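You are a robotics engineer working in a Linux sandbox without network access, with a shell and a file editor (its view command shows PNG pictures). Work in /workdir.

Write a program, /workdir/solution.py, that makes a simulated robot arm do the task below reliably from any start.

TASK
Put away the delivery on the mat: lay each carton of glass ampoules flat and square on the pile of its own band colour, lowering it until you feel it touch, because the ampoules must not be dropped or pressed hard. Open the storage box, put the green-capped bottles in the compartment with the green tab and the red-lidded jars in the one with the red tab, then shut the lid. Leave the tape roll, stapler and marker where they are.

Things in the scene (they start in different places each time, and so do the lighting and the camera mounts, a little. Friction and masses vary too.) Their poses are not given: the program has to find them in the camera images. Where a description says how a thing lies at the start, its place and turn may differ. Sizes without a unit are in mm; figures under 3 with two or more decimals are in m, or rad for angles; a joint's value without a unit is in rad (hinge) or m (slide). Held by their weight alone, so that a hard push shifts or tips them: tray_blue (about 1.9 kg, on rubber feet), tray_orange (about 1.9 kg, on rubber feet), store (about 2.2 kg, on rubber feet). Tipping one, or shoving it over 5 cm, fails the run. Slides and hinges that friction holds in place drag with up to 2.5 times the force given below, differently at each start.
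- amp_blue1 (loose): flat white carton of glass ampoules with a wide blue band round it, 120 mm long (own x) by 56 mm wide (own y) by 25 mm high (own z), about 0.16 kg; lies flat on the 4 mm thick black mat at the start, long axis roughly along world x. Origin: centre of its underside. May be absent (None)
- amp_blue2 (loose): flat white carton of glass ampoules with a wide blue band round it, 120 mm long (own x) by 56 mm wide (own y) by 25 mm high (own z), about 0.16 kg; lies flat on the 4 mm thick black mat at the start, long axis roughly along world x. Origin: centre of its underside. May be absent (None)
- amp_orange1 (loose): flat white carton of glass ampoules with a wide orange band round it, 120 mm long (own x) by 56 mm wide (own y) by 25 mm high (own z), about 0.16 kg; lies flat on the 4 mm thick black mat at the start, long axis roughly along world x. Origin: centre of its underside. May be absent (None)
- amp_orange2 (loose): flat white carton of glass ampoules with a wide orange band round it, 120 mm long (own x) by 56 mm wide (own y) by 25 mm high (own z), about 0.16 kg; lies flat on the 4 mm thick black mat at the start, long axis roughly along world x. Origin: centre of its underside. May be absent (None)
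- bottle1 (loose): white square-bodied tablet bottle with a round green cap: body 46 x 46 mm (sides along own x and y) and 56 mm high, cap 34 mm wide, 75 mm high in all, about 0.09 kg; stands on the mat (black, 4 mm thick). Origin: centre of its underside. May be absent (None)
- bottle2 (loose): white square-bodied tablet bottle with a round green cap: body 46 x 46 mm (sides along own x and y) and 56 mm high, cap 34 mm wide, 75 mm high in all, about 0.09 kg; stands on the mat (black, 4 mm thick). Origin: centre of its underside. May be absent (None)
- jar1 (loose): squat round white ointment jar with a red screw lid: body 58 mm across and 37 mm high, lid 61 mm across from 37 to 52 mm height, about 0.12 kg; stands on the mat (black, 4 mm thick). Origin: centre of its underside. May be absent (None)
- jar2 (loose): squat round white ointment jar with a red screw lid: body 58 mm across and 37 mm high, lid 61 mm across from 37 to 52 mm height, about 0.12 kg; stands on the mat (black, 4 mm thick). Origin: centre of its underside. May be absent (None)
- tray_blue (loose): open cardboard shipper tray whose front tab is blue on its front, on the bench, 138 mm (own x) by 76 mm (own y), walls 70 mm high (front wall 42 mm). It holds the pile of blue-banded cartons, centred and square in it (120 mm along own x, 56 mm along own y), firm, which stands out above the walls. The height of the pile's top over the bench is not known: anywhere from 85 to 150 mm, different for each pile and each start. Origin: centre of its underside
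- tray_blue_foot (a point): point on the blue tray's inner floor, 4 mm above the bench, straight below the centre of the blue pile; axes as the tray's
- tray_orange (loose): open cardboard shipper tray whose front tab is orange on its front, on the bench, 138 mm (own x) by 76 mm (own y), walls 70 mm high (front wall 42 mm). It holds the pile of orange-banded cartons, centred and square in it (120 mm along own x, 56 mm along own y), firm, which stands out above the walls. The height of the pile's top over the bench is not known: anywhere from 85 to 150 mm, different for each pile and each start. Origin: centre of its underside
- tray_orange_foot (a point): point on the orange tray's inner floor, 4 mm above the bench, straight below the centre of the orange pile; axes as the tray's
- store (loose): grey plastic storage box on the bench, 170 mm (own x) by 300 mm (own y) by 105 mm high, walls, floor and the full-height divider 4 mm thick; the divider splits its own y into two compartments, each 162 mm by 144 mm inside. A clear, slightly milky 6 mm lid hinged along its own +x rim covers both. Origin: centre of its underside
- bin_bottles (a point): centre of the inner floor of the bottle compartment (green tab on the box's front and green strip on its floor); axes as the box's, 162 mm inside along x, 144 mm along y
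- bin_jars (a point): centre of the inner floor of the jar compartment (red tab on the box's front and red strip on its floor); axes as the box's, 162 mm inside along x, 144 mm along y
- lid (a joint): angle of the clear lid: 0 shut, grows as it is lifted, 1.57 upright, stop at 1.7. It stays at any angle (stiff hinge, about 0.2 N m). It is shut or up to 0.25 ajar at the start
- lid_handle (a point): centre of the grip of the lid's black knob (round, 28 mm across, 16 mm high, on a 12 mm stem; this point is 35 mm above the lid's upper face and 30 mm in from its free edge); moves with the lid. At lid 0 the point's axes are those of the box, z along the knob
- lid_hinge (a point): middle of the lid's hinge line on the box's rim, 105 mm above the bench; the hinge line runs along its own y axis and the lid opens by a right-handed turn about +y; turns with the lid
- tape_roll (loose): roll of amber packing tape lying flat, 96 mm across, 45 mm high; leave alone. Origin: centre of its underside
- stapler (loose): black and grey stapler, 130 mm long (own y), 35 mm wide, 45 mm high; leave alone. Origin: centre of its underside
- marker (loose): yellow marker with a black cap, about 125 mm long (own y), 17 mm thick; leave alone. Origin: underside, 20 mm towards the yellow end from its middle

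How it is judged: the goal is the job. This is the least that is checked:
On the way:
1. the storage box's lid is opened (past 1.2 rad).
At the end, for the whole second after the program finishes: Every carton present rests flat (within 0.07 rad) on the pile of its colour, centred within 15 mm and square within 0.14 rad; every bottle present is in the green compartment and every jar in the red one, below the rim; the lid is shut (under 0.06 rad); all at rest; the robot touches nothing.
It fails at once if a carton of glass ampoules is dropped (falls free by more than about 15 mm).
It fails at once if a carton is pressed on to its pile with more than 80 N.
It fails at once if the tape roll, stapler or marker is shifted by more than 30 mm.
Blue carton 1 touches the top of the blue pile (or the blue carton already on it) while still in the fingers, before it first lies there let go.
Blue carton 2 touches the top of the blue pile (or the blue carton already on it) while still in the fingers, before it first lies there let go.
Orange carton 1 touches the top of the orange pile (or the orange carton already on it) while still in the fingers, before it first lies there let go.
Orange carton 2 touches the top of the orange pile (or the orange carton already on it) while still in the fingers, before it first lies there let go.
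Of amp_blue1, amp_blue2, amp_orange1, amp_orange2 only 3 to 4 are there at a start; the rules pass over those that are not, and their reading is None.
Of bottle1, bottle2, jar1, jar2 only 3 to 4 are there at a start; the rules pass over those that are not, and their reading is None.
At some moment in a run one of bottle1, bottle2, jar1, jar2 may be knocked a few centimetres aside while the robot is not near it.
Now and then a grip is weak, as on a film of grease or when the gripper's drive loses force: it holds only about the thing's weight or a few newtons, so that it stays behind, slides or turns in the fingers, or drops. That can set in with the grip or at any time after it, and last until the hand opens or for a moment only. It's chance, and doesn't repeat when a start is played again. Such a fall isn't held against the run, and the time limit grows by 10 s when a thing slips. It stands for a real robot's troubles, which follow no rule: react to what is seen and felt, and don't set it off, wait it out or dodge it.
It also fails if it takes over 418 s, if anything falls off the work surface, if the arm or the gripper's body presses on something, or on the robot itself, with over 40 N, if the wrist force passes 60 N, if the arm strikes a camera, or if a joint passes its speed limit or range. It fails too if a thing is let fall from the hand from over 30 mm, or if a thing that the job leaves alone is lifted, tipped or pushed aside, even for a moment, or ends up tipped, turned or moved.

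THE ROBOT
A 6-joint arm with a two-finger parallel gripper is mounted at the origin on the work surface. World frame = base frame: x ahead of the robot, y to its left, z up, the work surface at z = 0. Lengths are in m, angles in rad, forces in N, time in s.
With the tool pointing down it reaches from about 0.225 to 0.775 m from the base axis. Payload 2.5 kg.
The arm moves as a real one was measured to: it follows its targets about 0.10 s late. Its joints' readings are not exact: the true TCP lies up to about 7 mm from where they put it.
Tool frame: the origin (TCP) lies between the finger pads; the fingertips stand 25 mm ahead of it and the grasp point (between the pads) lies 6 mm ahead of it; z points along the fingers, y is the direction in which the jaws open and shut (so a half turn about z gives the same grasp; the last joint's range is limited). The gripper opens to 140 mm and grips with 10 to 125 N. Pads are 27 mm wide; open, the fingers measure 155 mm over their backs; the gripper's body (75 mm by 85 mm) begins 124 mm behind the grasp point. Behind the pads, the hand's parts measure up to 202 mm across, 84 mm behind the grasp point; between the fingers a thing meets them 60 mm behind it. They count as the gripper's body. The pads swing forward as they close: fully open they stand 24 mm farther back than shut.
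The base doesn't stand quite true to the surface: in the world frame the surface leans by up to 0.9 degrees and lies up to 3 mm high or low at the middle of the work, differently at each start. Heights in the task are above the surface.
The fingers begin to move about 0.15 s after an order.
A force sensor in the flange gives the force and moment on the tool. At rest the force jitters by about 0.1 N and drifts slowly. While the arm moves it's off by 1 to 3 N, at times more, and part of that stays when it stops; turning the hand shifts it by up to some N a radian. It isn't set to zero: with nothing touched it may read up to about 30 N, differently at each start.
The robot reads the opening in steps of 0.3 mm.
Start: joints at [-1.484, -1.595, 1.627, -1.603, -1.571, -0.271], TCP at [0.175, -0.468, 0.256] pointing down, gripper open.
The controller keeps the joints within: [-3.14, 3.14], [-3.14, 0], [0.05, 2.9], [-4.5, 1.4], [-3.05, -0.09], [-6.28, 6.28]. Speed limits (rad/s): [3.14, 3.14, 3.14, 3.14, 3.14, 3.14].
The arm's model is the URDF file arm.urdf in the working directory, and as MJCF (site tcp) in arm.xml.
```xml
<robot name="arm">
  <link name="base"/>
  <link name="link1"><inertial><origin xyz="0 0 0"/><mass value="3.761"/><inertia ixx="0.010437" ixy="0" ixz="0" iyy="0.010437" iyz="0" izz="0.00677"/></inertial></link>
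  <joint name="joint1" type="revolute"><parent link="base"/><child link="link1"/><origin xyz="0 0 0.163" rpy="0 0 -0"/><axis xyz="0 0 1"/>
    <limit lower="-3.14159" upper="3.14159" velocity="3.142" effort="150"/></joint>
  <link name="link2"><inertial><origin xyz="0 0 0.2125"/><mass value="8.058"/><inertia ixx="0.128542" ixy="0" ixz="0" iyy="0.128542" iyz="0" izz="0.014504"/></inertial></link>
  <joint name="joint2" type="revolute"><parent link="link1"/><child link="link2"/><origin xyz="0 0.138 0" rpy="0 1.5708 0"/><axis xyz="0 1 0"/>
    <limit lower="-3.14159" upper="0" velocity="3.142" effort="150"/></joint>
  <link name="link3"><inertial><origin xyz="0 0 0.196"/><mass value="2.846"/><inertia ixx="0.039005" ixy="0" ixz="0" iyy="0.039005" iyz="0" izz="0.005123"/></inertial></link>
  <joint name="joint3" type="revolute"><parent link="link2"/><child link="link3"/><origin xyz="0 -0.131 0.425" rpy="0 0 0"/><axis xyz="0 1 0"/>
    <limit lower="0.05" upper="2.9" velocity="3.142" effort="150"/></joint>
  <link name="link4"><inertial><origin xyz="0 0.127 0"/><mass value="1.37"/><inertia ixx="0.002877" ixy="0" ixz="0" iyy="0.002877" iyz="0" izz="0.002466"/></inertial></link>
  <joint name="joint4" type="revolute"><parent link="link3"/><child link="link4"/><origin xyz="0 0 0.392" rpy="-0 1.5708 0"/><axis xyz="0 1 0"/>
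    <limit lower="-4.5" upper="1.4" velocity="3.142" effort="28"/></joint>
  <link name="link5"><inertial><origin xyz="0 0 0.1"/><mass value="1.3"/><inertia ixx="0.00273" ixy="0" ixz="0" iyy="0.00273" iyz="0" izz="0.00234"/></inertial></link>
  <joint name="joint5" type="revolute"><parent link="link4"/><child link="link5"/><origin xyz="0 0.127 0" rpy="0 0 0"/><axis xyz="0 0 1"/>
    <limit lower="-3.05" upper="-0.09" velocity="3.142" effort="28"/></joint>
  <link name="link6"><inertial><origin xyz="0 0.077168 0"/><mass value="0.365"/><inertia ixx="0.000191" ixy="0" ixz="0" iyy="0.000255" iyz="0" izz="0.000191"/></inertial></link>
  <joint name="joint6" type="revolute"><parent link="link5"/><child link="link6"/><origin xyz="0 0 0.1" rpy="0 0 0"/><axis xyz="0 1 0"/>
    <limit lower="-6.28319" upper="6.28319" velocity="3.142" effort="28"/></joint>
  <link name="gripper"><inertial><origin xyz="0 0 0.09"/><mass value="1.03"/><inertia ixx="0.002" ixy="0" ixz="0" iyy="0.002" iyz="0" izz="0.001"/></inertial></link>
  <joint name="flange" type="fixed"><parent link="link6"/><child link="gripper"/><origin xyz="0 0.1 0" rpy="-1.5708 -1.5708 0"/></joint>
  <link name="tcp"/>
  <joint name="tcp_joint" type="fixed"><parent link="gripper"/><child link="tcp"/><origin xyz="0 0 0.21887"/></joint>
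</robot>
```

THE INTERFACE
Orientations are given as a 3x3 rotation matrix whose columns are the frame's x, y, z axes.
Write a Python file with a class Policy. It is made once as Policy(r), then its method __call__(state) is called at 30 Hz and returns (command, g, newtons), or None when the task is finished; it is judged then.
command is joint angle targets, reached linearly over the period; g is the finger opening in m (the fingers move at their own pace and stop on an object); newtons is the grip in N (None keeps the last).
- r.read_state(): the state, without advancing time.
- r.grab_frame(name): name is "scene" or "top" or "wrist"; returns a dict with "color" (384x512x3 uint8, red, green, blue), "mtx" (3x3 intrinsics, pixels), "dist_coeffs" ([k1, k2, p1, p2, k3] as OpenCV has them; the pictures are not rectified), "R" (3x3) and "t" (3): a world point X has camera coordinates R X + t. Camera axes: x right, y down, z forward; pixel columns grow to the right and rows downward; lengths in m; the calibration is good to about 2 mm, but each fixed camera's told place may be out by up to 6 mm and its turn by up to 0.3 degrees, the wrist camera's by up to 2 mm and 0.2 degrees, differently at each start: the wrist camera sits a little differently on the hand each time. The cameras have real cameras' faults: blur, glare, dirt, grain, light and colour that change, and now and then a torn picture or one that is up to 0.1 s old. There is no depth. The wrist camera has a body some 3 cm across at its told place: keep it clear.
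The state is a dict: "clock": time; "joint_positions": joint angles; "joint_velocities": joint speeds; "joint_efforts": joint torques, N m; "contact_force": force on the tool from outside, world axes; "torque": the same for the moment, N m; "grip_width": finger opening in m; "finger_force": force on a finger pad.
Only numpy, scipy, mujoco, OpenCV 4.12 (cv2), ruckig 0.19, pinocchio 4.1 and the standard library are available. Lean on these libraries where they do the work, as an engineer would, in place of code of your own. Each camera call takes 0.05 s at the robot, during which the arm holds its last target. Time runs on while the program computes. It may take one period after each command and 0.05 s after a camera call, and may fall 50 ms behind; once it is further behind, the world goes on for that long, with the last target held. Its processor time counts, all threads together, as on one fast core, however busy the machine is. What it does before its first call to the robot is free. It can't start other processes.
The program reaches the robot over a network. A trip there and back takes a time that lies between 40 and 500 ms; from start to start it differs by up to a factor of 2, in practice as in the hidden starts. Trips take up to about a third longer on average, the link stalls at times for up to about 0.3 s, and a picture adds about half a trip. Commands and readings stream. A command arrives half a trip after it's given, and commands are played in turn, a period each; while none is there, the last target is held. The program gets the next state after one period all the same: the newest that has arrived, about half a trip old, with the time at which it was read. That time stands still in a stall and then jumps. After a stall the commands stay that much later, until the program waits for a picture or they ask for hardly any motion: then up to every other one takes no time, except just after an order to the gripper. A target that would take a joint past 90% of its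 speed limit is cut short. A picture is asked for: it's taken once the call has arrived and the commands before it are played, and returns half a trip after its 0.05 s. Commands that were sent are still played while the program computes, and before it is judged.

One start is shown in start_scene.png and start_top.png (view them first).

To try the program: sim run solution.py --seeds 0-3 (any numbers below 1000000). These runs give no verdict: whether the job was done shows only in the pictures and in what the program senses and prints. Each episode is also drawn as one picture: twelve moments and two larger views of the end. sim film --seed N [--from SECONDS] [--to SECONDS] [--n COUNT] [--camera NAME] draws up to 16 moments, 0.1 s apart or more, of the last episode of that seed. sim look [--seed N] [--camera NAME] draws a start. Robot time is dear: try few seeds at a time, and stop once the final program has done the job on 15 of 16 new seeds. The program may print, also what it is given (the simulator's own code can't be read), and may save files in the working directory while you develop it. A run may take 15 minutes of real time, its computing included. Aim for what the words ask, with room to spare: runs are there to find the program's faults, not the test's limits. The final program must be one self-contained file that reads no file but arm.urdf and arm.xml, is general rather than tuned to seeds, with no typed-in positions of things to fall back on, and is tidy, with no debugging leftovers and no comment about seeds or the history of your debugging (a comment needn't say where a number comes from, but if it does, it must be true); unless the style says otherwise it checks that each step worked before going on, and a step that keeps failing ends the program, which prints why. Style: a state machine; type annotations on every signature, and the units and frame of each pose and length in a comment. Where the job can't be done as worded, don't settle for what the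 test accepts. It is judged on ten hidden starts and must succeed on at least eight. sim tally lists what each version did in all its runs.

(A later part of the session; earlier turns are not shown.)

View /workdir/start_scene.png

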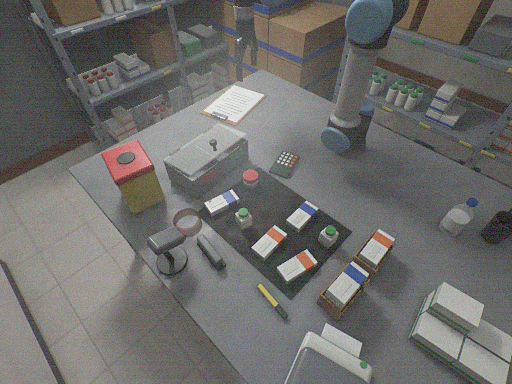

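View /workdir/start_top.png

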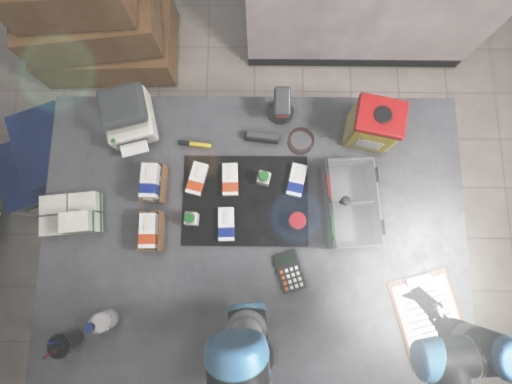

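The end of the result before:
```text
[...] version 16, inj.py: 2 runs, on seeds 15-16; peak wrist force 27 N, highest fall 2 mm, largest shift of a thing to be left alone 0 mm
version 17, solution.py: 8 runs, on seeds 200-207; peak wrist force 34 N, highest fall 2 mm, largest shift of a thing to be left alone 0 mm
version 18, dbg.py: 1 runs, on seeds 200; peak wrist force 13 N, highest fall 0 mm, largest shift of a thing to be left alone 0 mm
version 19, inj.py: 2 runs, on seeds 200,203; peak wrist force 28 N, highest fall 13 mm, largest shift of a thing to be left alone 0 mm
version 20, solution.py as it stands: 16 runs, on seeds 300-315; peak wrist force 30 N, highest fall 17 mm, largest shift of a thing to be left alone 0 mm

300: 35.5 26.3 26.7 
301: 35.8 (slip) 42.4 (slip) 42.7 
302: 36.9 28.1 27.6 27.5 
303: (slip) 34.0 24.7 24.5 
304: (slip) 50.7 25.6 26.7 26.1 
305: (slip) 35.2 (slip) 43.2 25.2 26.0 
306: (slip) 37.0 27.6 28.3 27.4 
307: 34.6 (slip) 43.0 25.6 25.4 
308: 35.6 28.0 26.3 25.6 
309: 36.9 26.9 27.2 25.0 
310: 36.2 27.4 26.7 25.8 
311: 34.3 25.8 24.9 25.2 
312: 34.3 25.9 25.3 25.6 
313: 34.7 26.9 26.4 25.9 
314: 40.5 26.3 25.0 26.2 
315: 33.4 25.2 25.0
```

```bash
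cd /workdir; md5sum solution.py; sim film --seed 308 --from 60.4 --to 62.6 --n 12 --camera wrist; cp pics/part_9_308.png rel308.png; mv data/* old/ 2>/dev/null; cat solution.py dev/hook.py dev/stop.py > dbg.py; sim run dbg.py --seeds 308 | tail; cut -c1-200 data/*.txt | tail -12
```

View /workdir/rel308.png

```text
ae8f77cf183cd4d709f8dbfa327b84fb  solution.py
picture: /workdir/pics/part_9_308.png
seed 308: ran (68.23 s, 4.58 s of it while the program computed)
  peaks (forces smoothed over 0.04 s; joint_speed as a share of its limit): {'wrist_N': 12.73, 'joint_speed': 0.6}
  printed:
    id 2352869
      13.5 s  on the mat: 2 blue carton, 2 orange carton, 2 bottle, 1 jar
      38.8 s  lid open at 1.59 rad
      66.3 s  bottle stored
seed 308 drawn, picture: /workdir/pics/film_77_308.png
1 run
  13.5 == on the mat: 2 blue carton, 2 orange carton, 2 bottle, 1 jar
  22.1      box RED[] [ 0.5397 -0.383  -0.0018] -1.518 s0.48
  25.3      find_knob #12 cpu0.03 (0.14645188563891592, array([ 0.5361, -0.3322,  0.1658]))
  38.8      find_knob #14 cpu0.02 (1.5917391622792936, array([ 0.5446, -0.5125,  0.2444]))
  38.8 == lid open at 1.59 rad
  41.2      box RED[] [ 0.5396 -0.3823 -0.0017] -1.523 s0.61
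  45.4      find_things #17 cpu0.13 GREEN[0] [ 0.6649 -0.0204  0.0052] 0.373 s0.80 | RED[0] [0.614  0.1175 0.0042] 0.000 s0.75 | ORANGE[0] [ 0.6147 -0.145   0.005 ] 0.155 s0.51
  51.7      picked Grasp(pos=array([ 0.6649, -0.0204,  0.0606]), yaw=0.37328046423567196, opening=0.07, width=0.046, room=0.012) w 0.045563
  51.7      slot [-0.044  -0.074   0.0022] 0.0122 cpu0.07
  63.7      feel True above expected 2.6 peak 14.2 end [-2.3456  2.6718 13.4383]
  66.3      find_things #18 cpu0.02 GREEN[0] [ 0.4233 -0.3819 -0.0018] 1.602 s0.78
  66.3 == bottle stored
```

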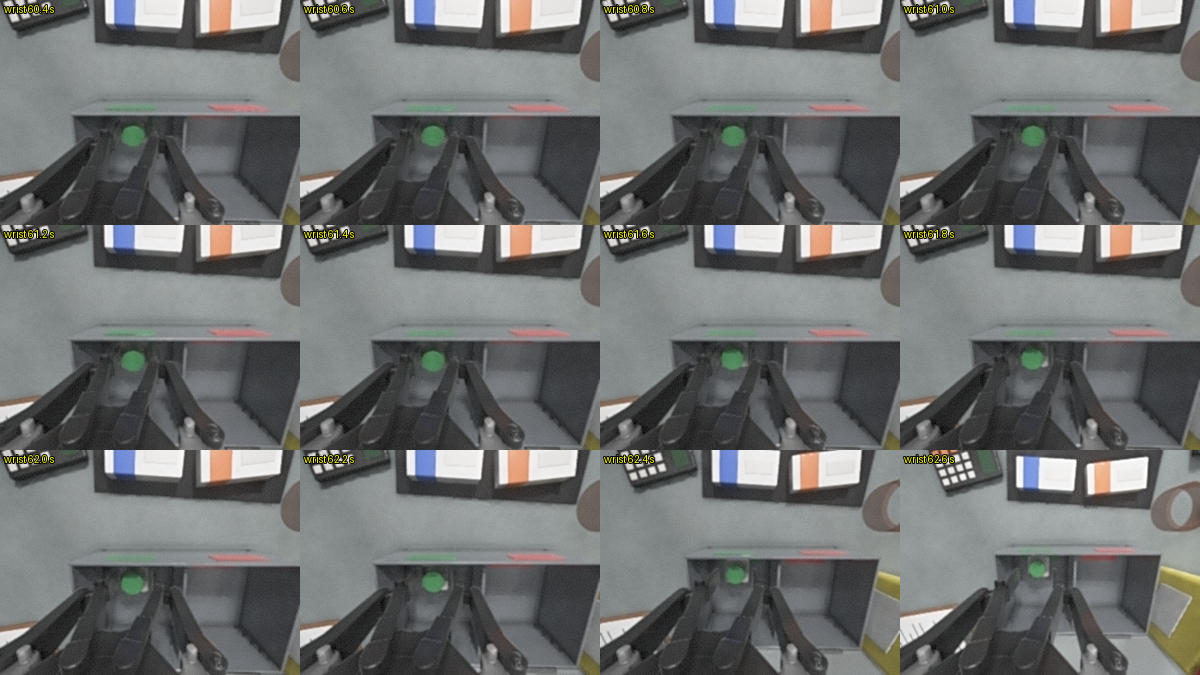

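```bash
cd /workdir; sim film --seed 308 --from 63.0 --to 64.4 --n 8 --camera wrist; sim film --seed 301 --from 76 --to 87 --n 16 --camera wrist; sim film --seed 301 --from 84.2 --to 86.4 --n 12 --camera wrist; ls -t pics | head -3; python -c "
import cv2,numpy as np
a=cv2.imread('rel308.png')[225:450]; b=cv2.imread('pics/part_10_308.png')[225:450]
cv2.imwrite('m.png',cv2.resize(np.vstack([a,b]),None,fx=1.6,fy=1.6,interpolation=cv2.INTER_CUBIC))
cv2.imwrite('m2.png',np.vstack([cv2.imread('pics/part_11_301.png'),cv2.imread('pics/part_12_301.png')]))"
```

View /workdir/m.png

View /workdir/m2.png

```text
picture: /workdir/pics/part_10_308.png
picture: /workdir/pics/part_11_301.png
picture: /workdir/pics/part_12_301.png
part_12_301.png
part_11_301.png
part_10_308.png
```

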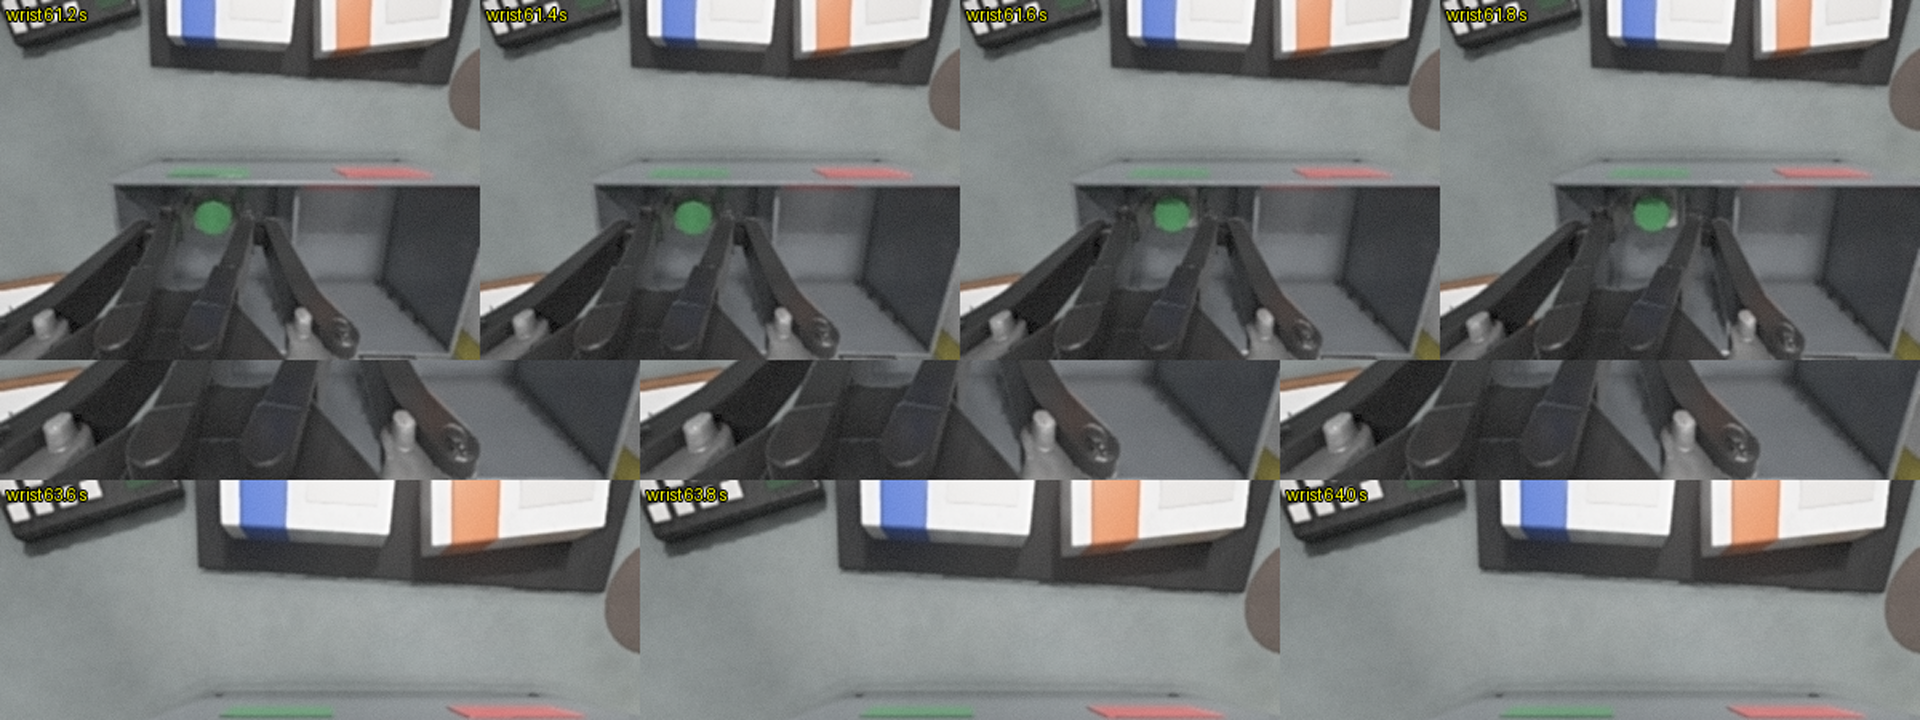

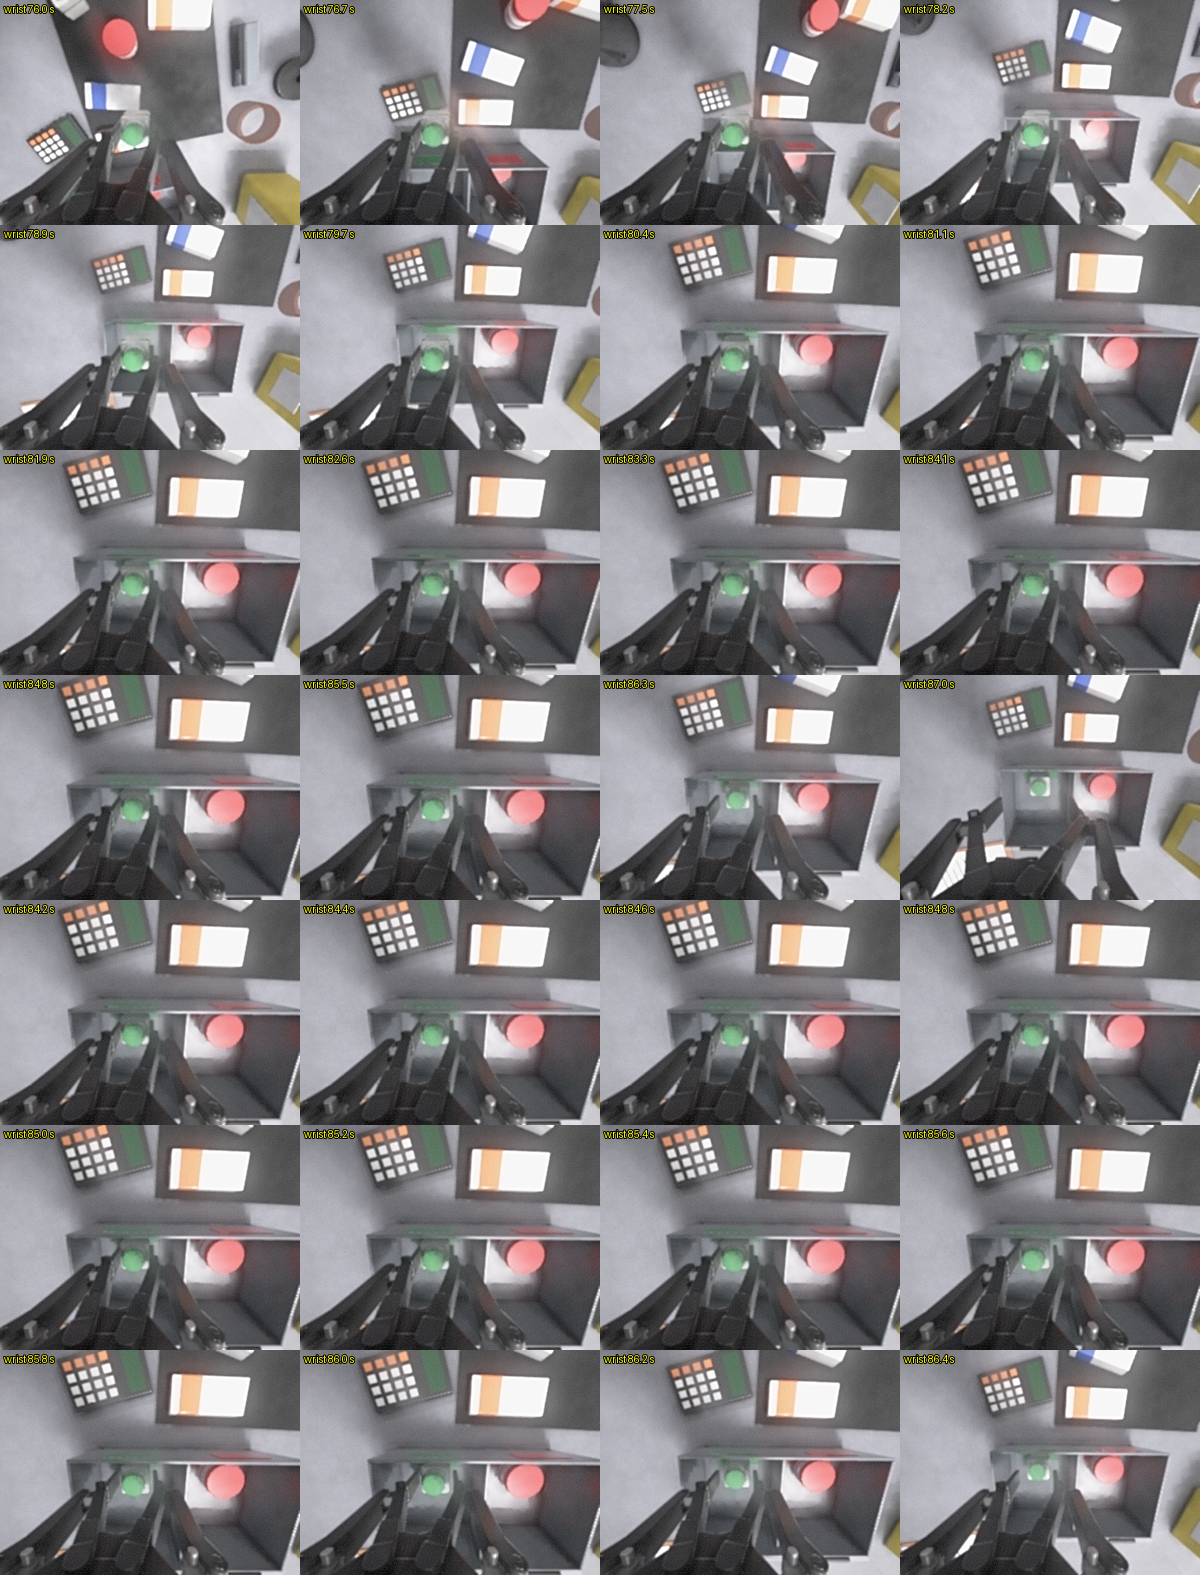

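```bash
cd /workdir; cat > dev/slips.py <<'EOF'
import subprocess,cv2,numpy as np
ev=[(301,209.8),(301,252.0),(304,159.8),(305,211.2),(307,188.8),(303,127.2),(305,79.4),(306,84.6)]
rows=[]
for s,t in ev:
    o=subprocess.run(f'sim film --seed {s} --from {t-1.9:.1f} --to {t-0.8:.1f} --n 12 --camera wrist',shell=True,capture_output=True,text=True).stdout
    a=cv2.imread(o.split('picture:')[1].strip())
    r=np.hstack([a[i*225+45:i*225+185,j*300+60:j*300+215] for i in range(3) for j in range(4)]).copy()
    cv2.putText(r,f'{s} {t}',(3,16),0,.55,(0,255,255),2); rows.append(r)
cv2.imwrite('m.png',np.vstack(rows))
EOF
python dev/slips.py; sim film --seed 314 --from 55 --to 70 --n 16 --camera wrist | cut -d' ' -f2 | xargs -I{} cp {} a.png;  sim film --seed 314 --from 179 --to 194 --n 16 --camera wrist | cut -d' ' -f2 | xargs -I{} cp {} b.png; python -c "
import cv2,numpy as np
cv2.imwrite('m2.png',np.hstack([cv2.imread('a.png'),cv2.imread('b.png')]))"
```

View /workdir/m.png

View /workdir/m2.png

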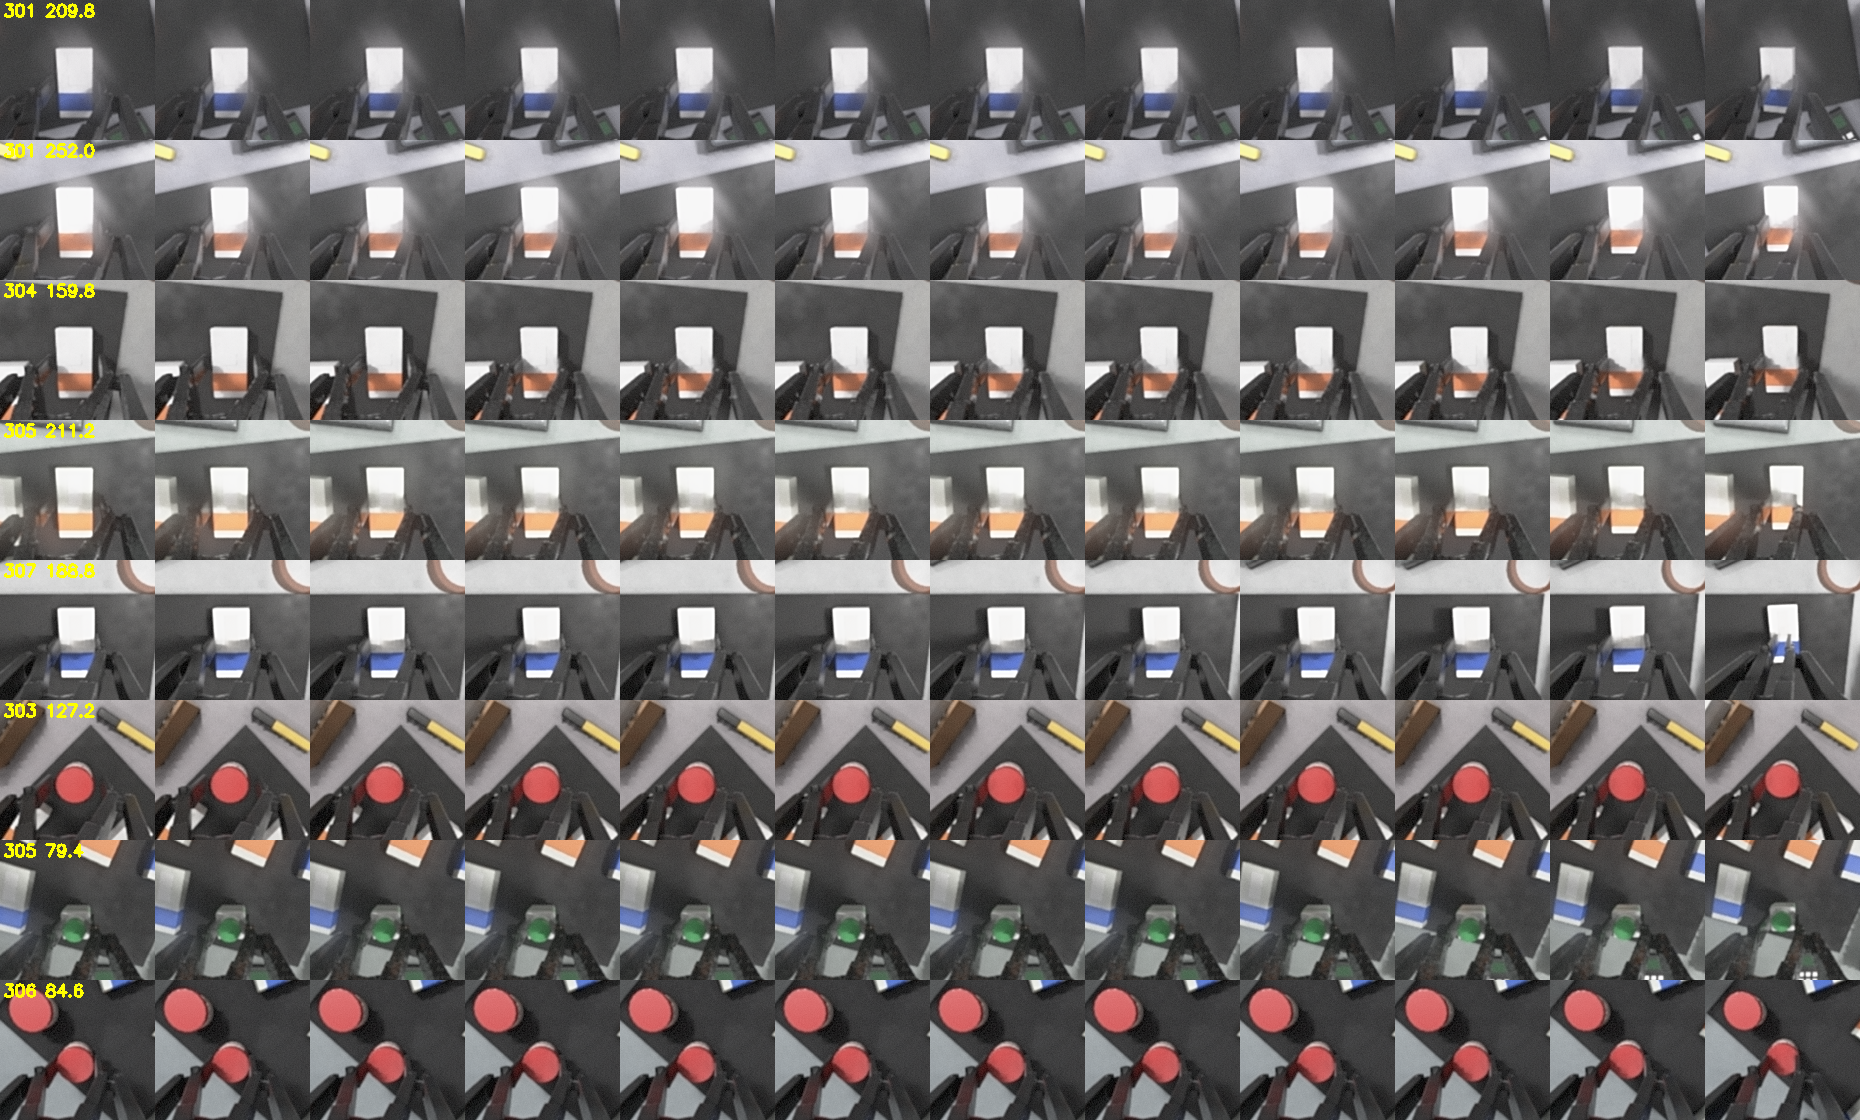

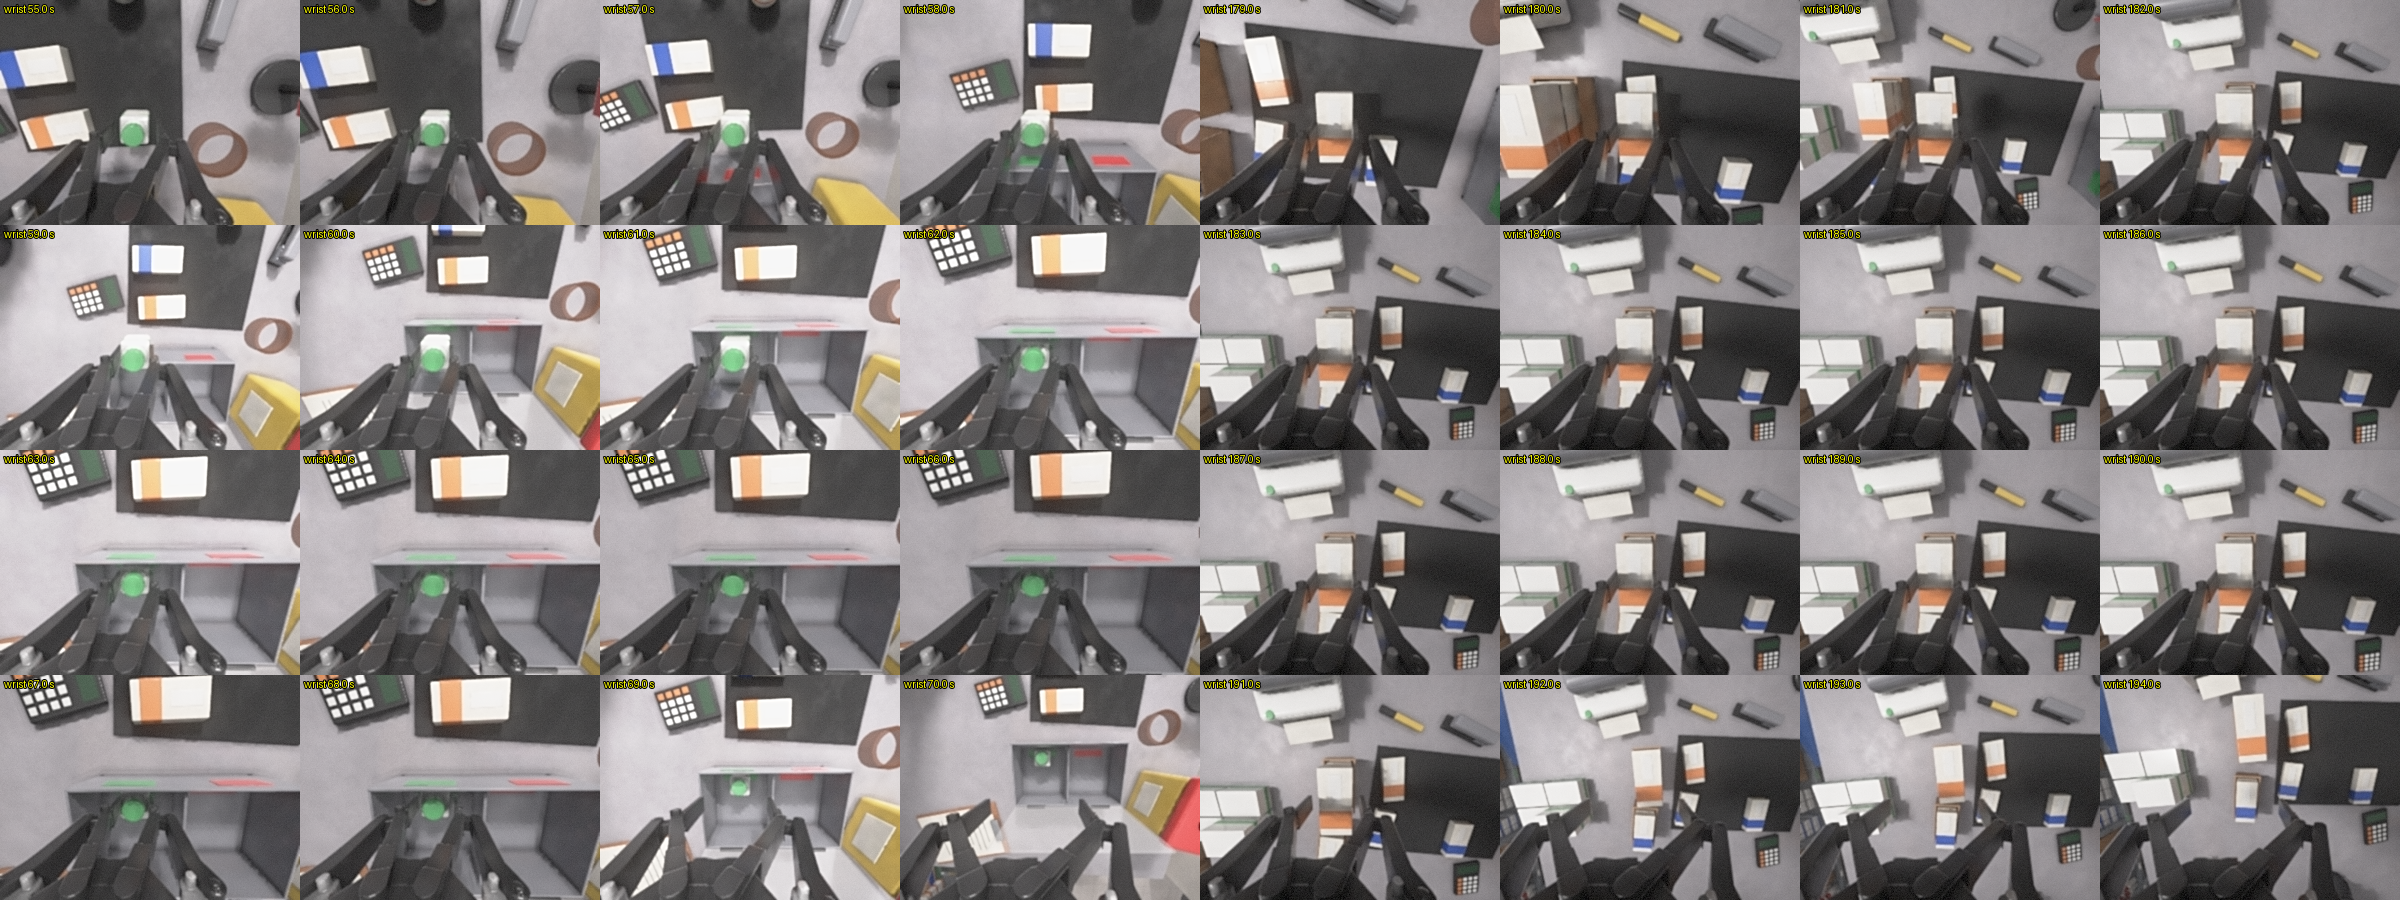

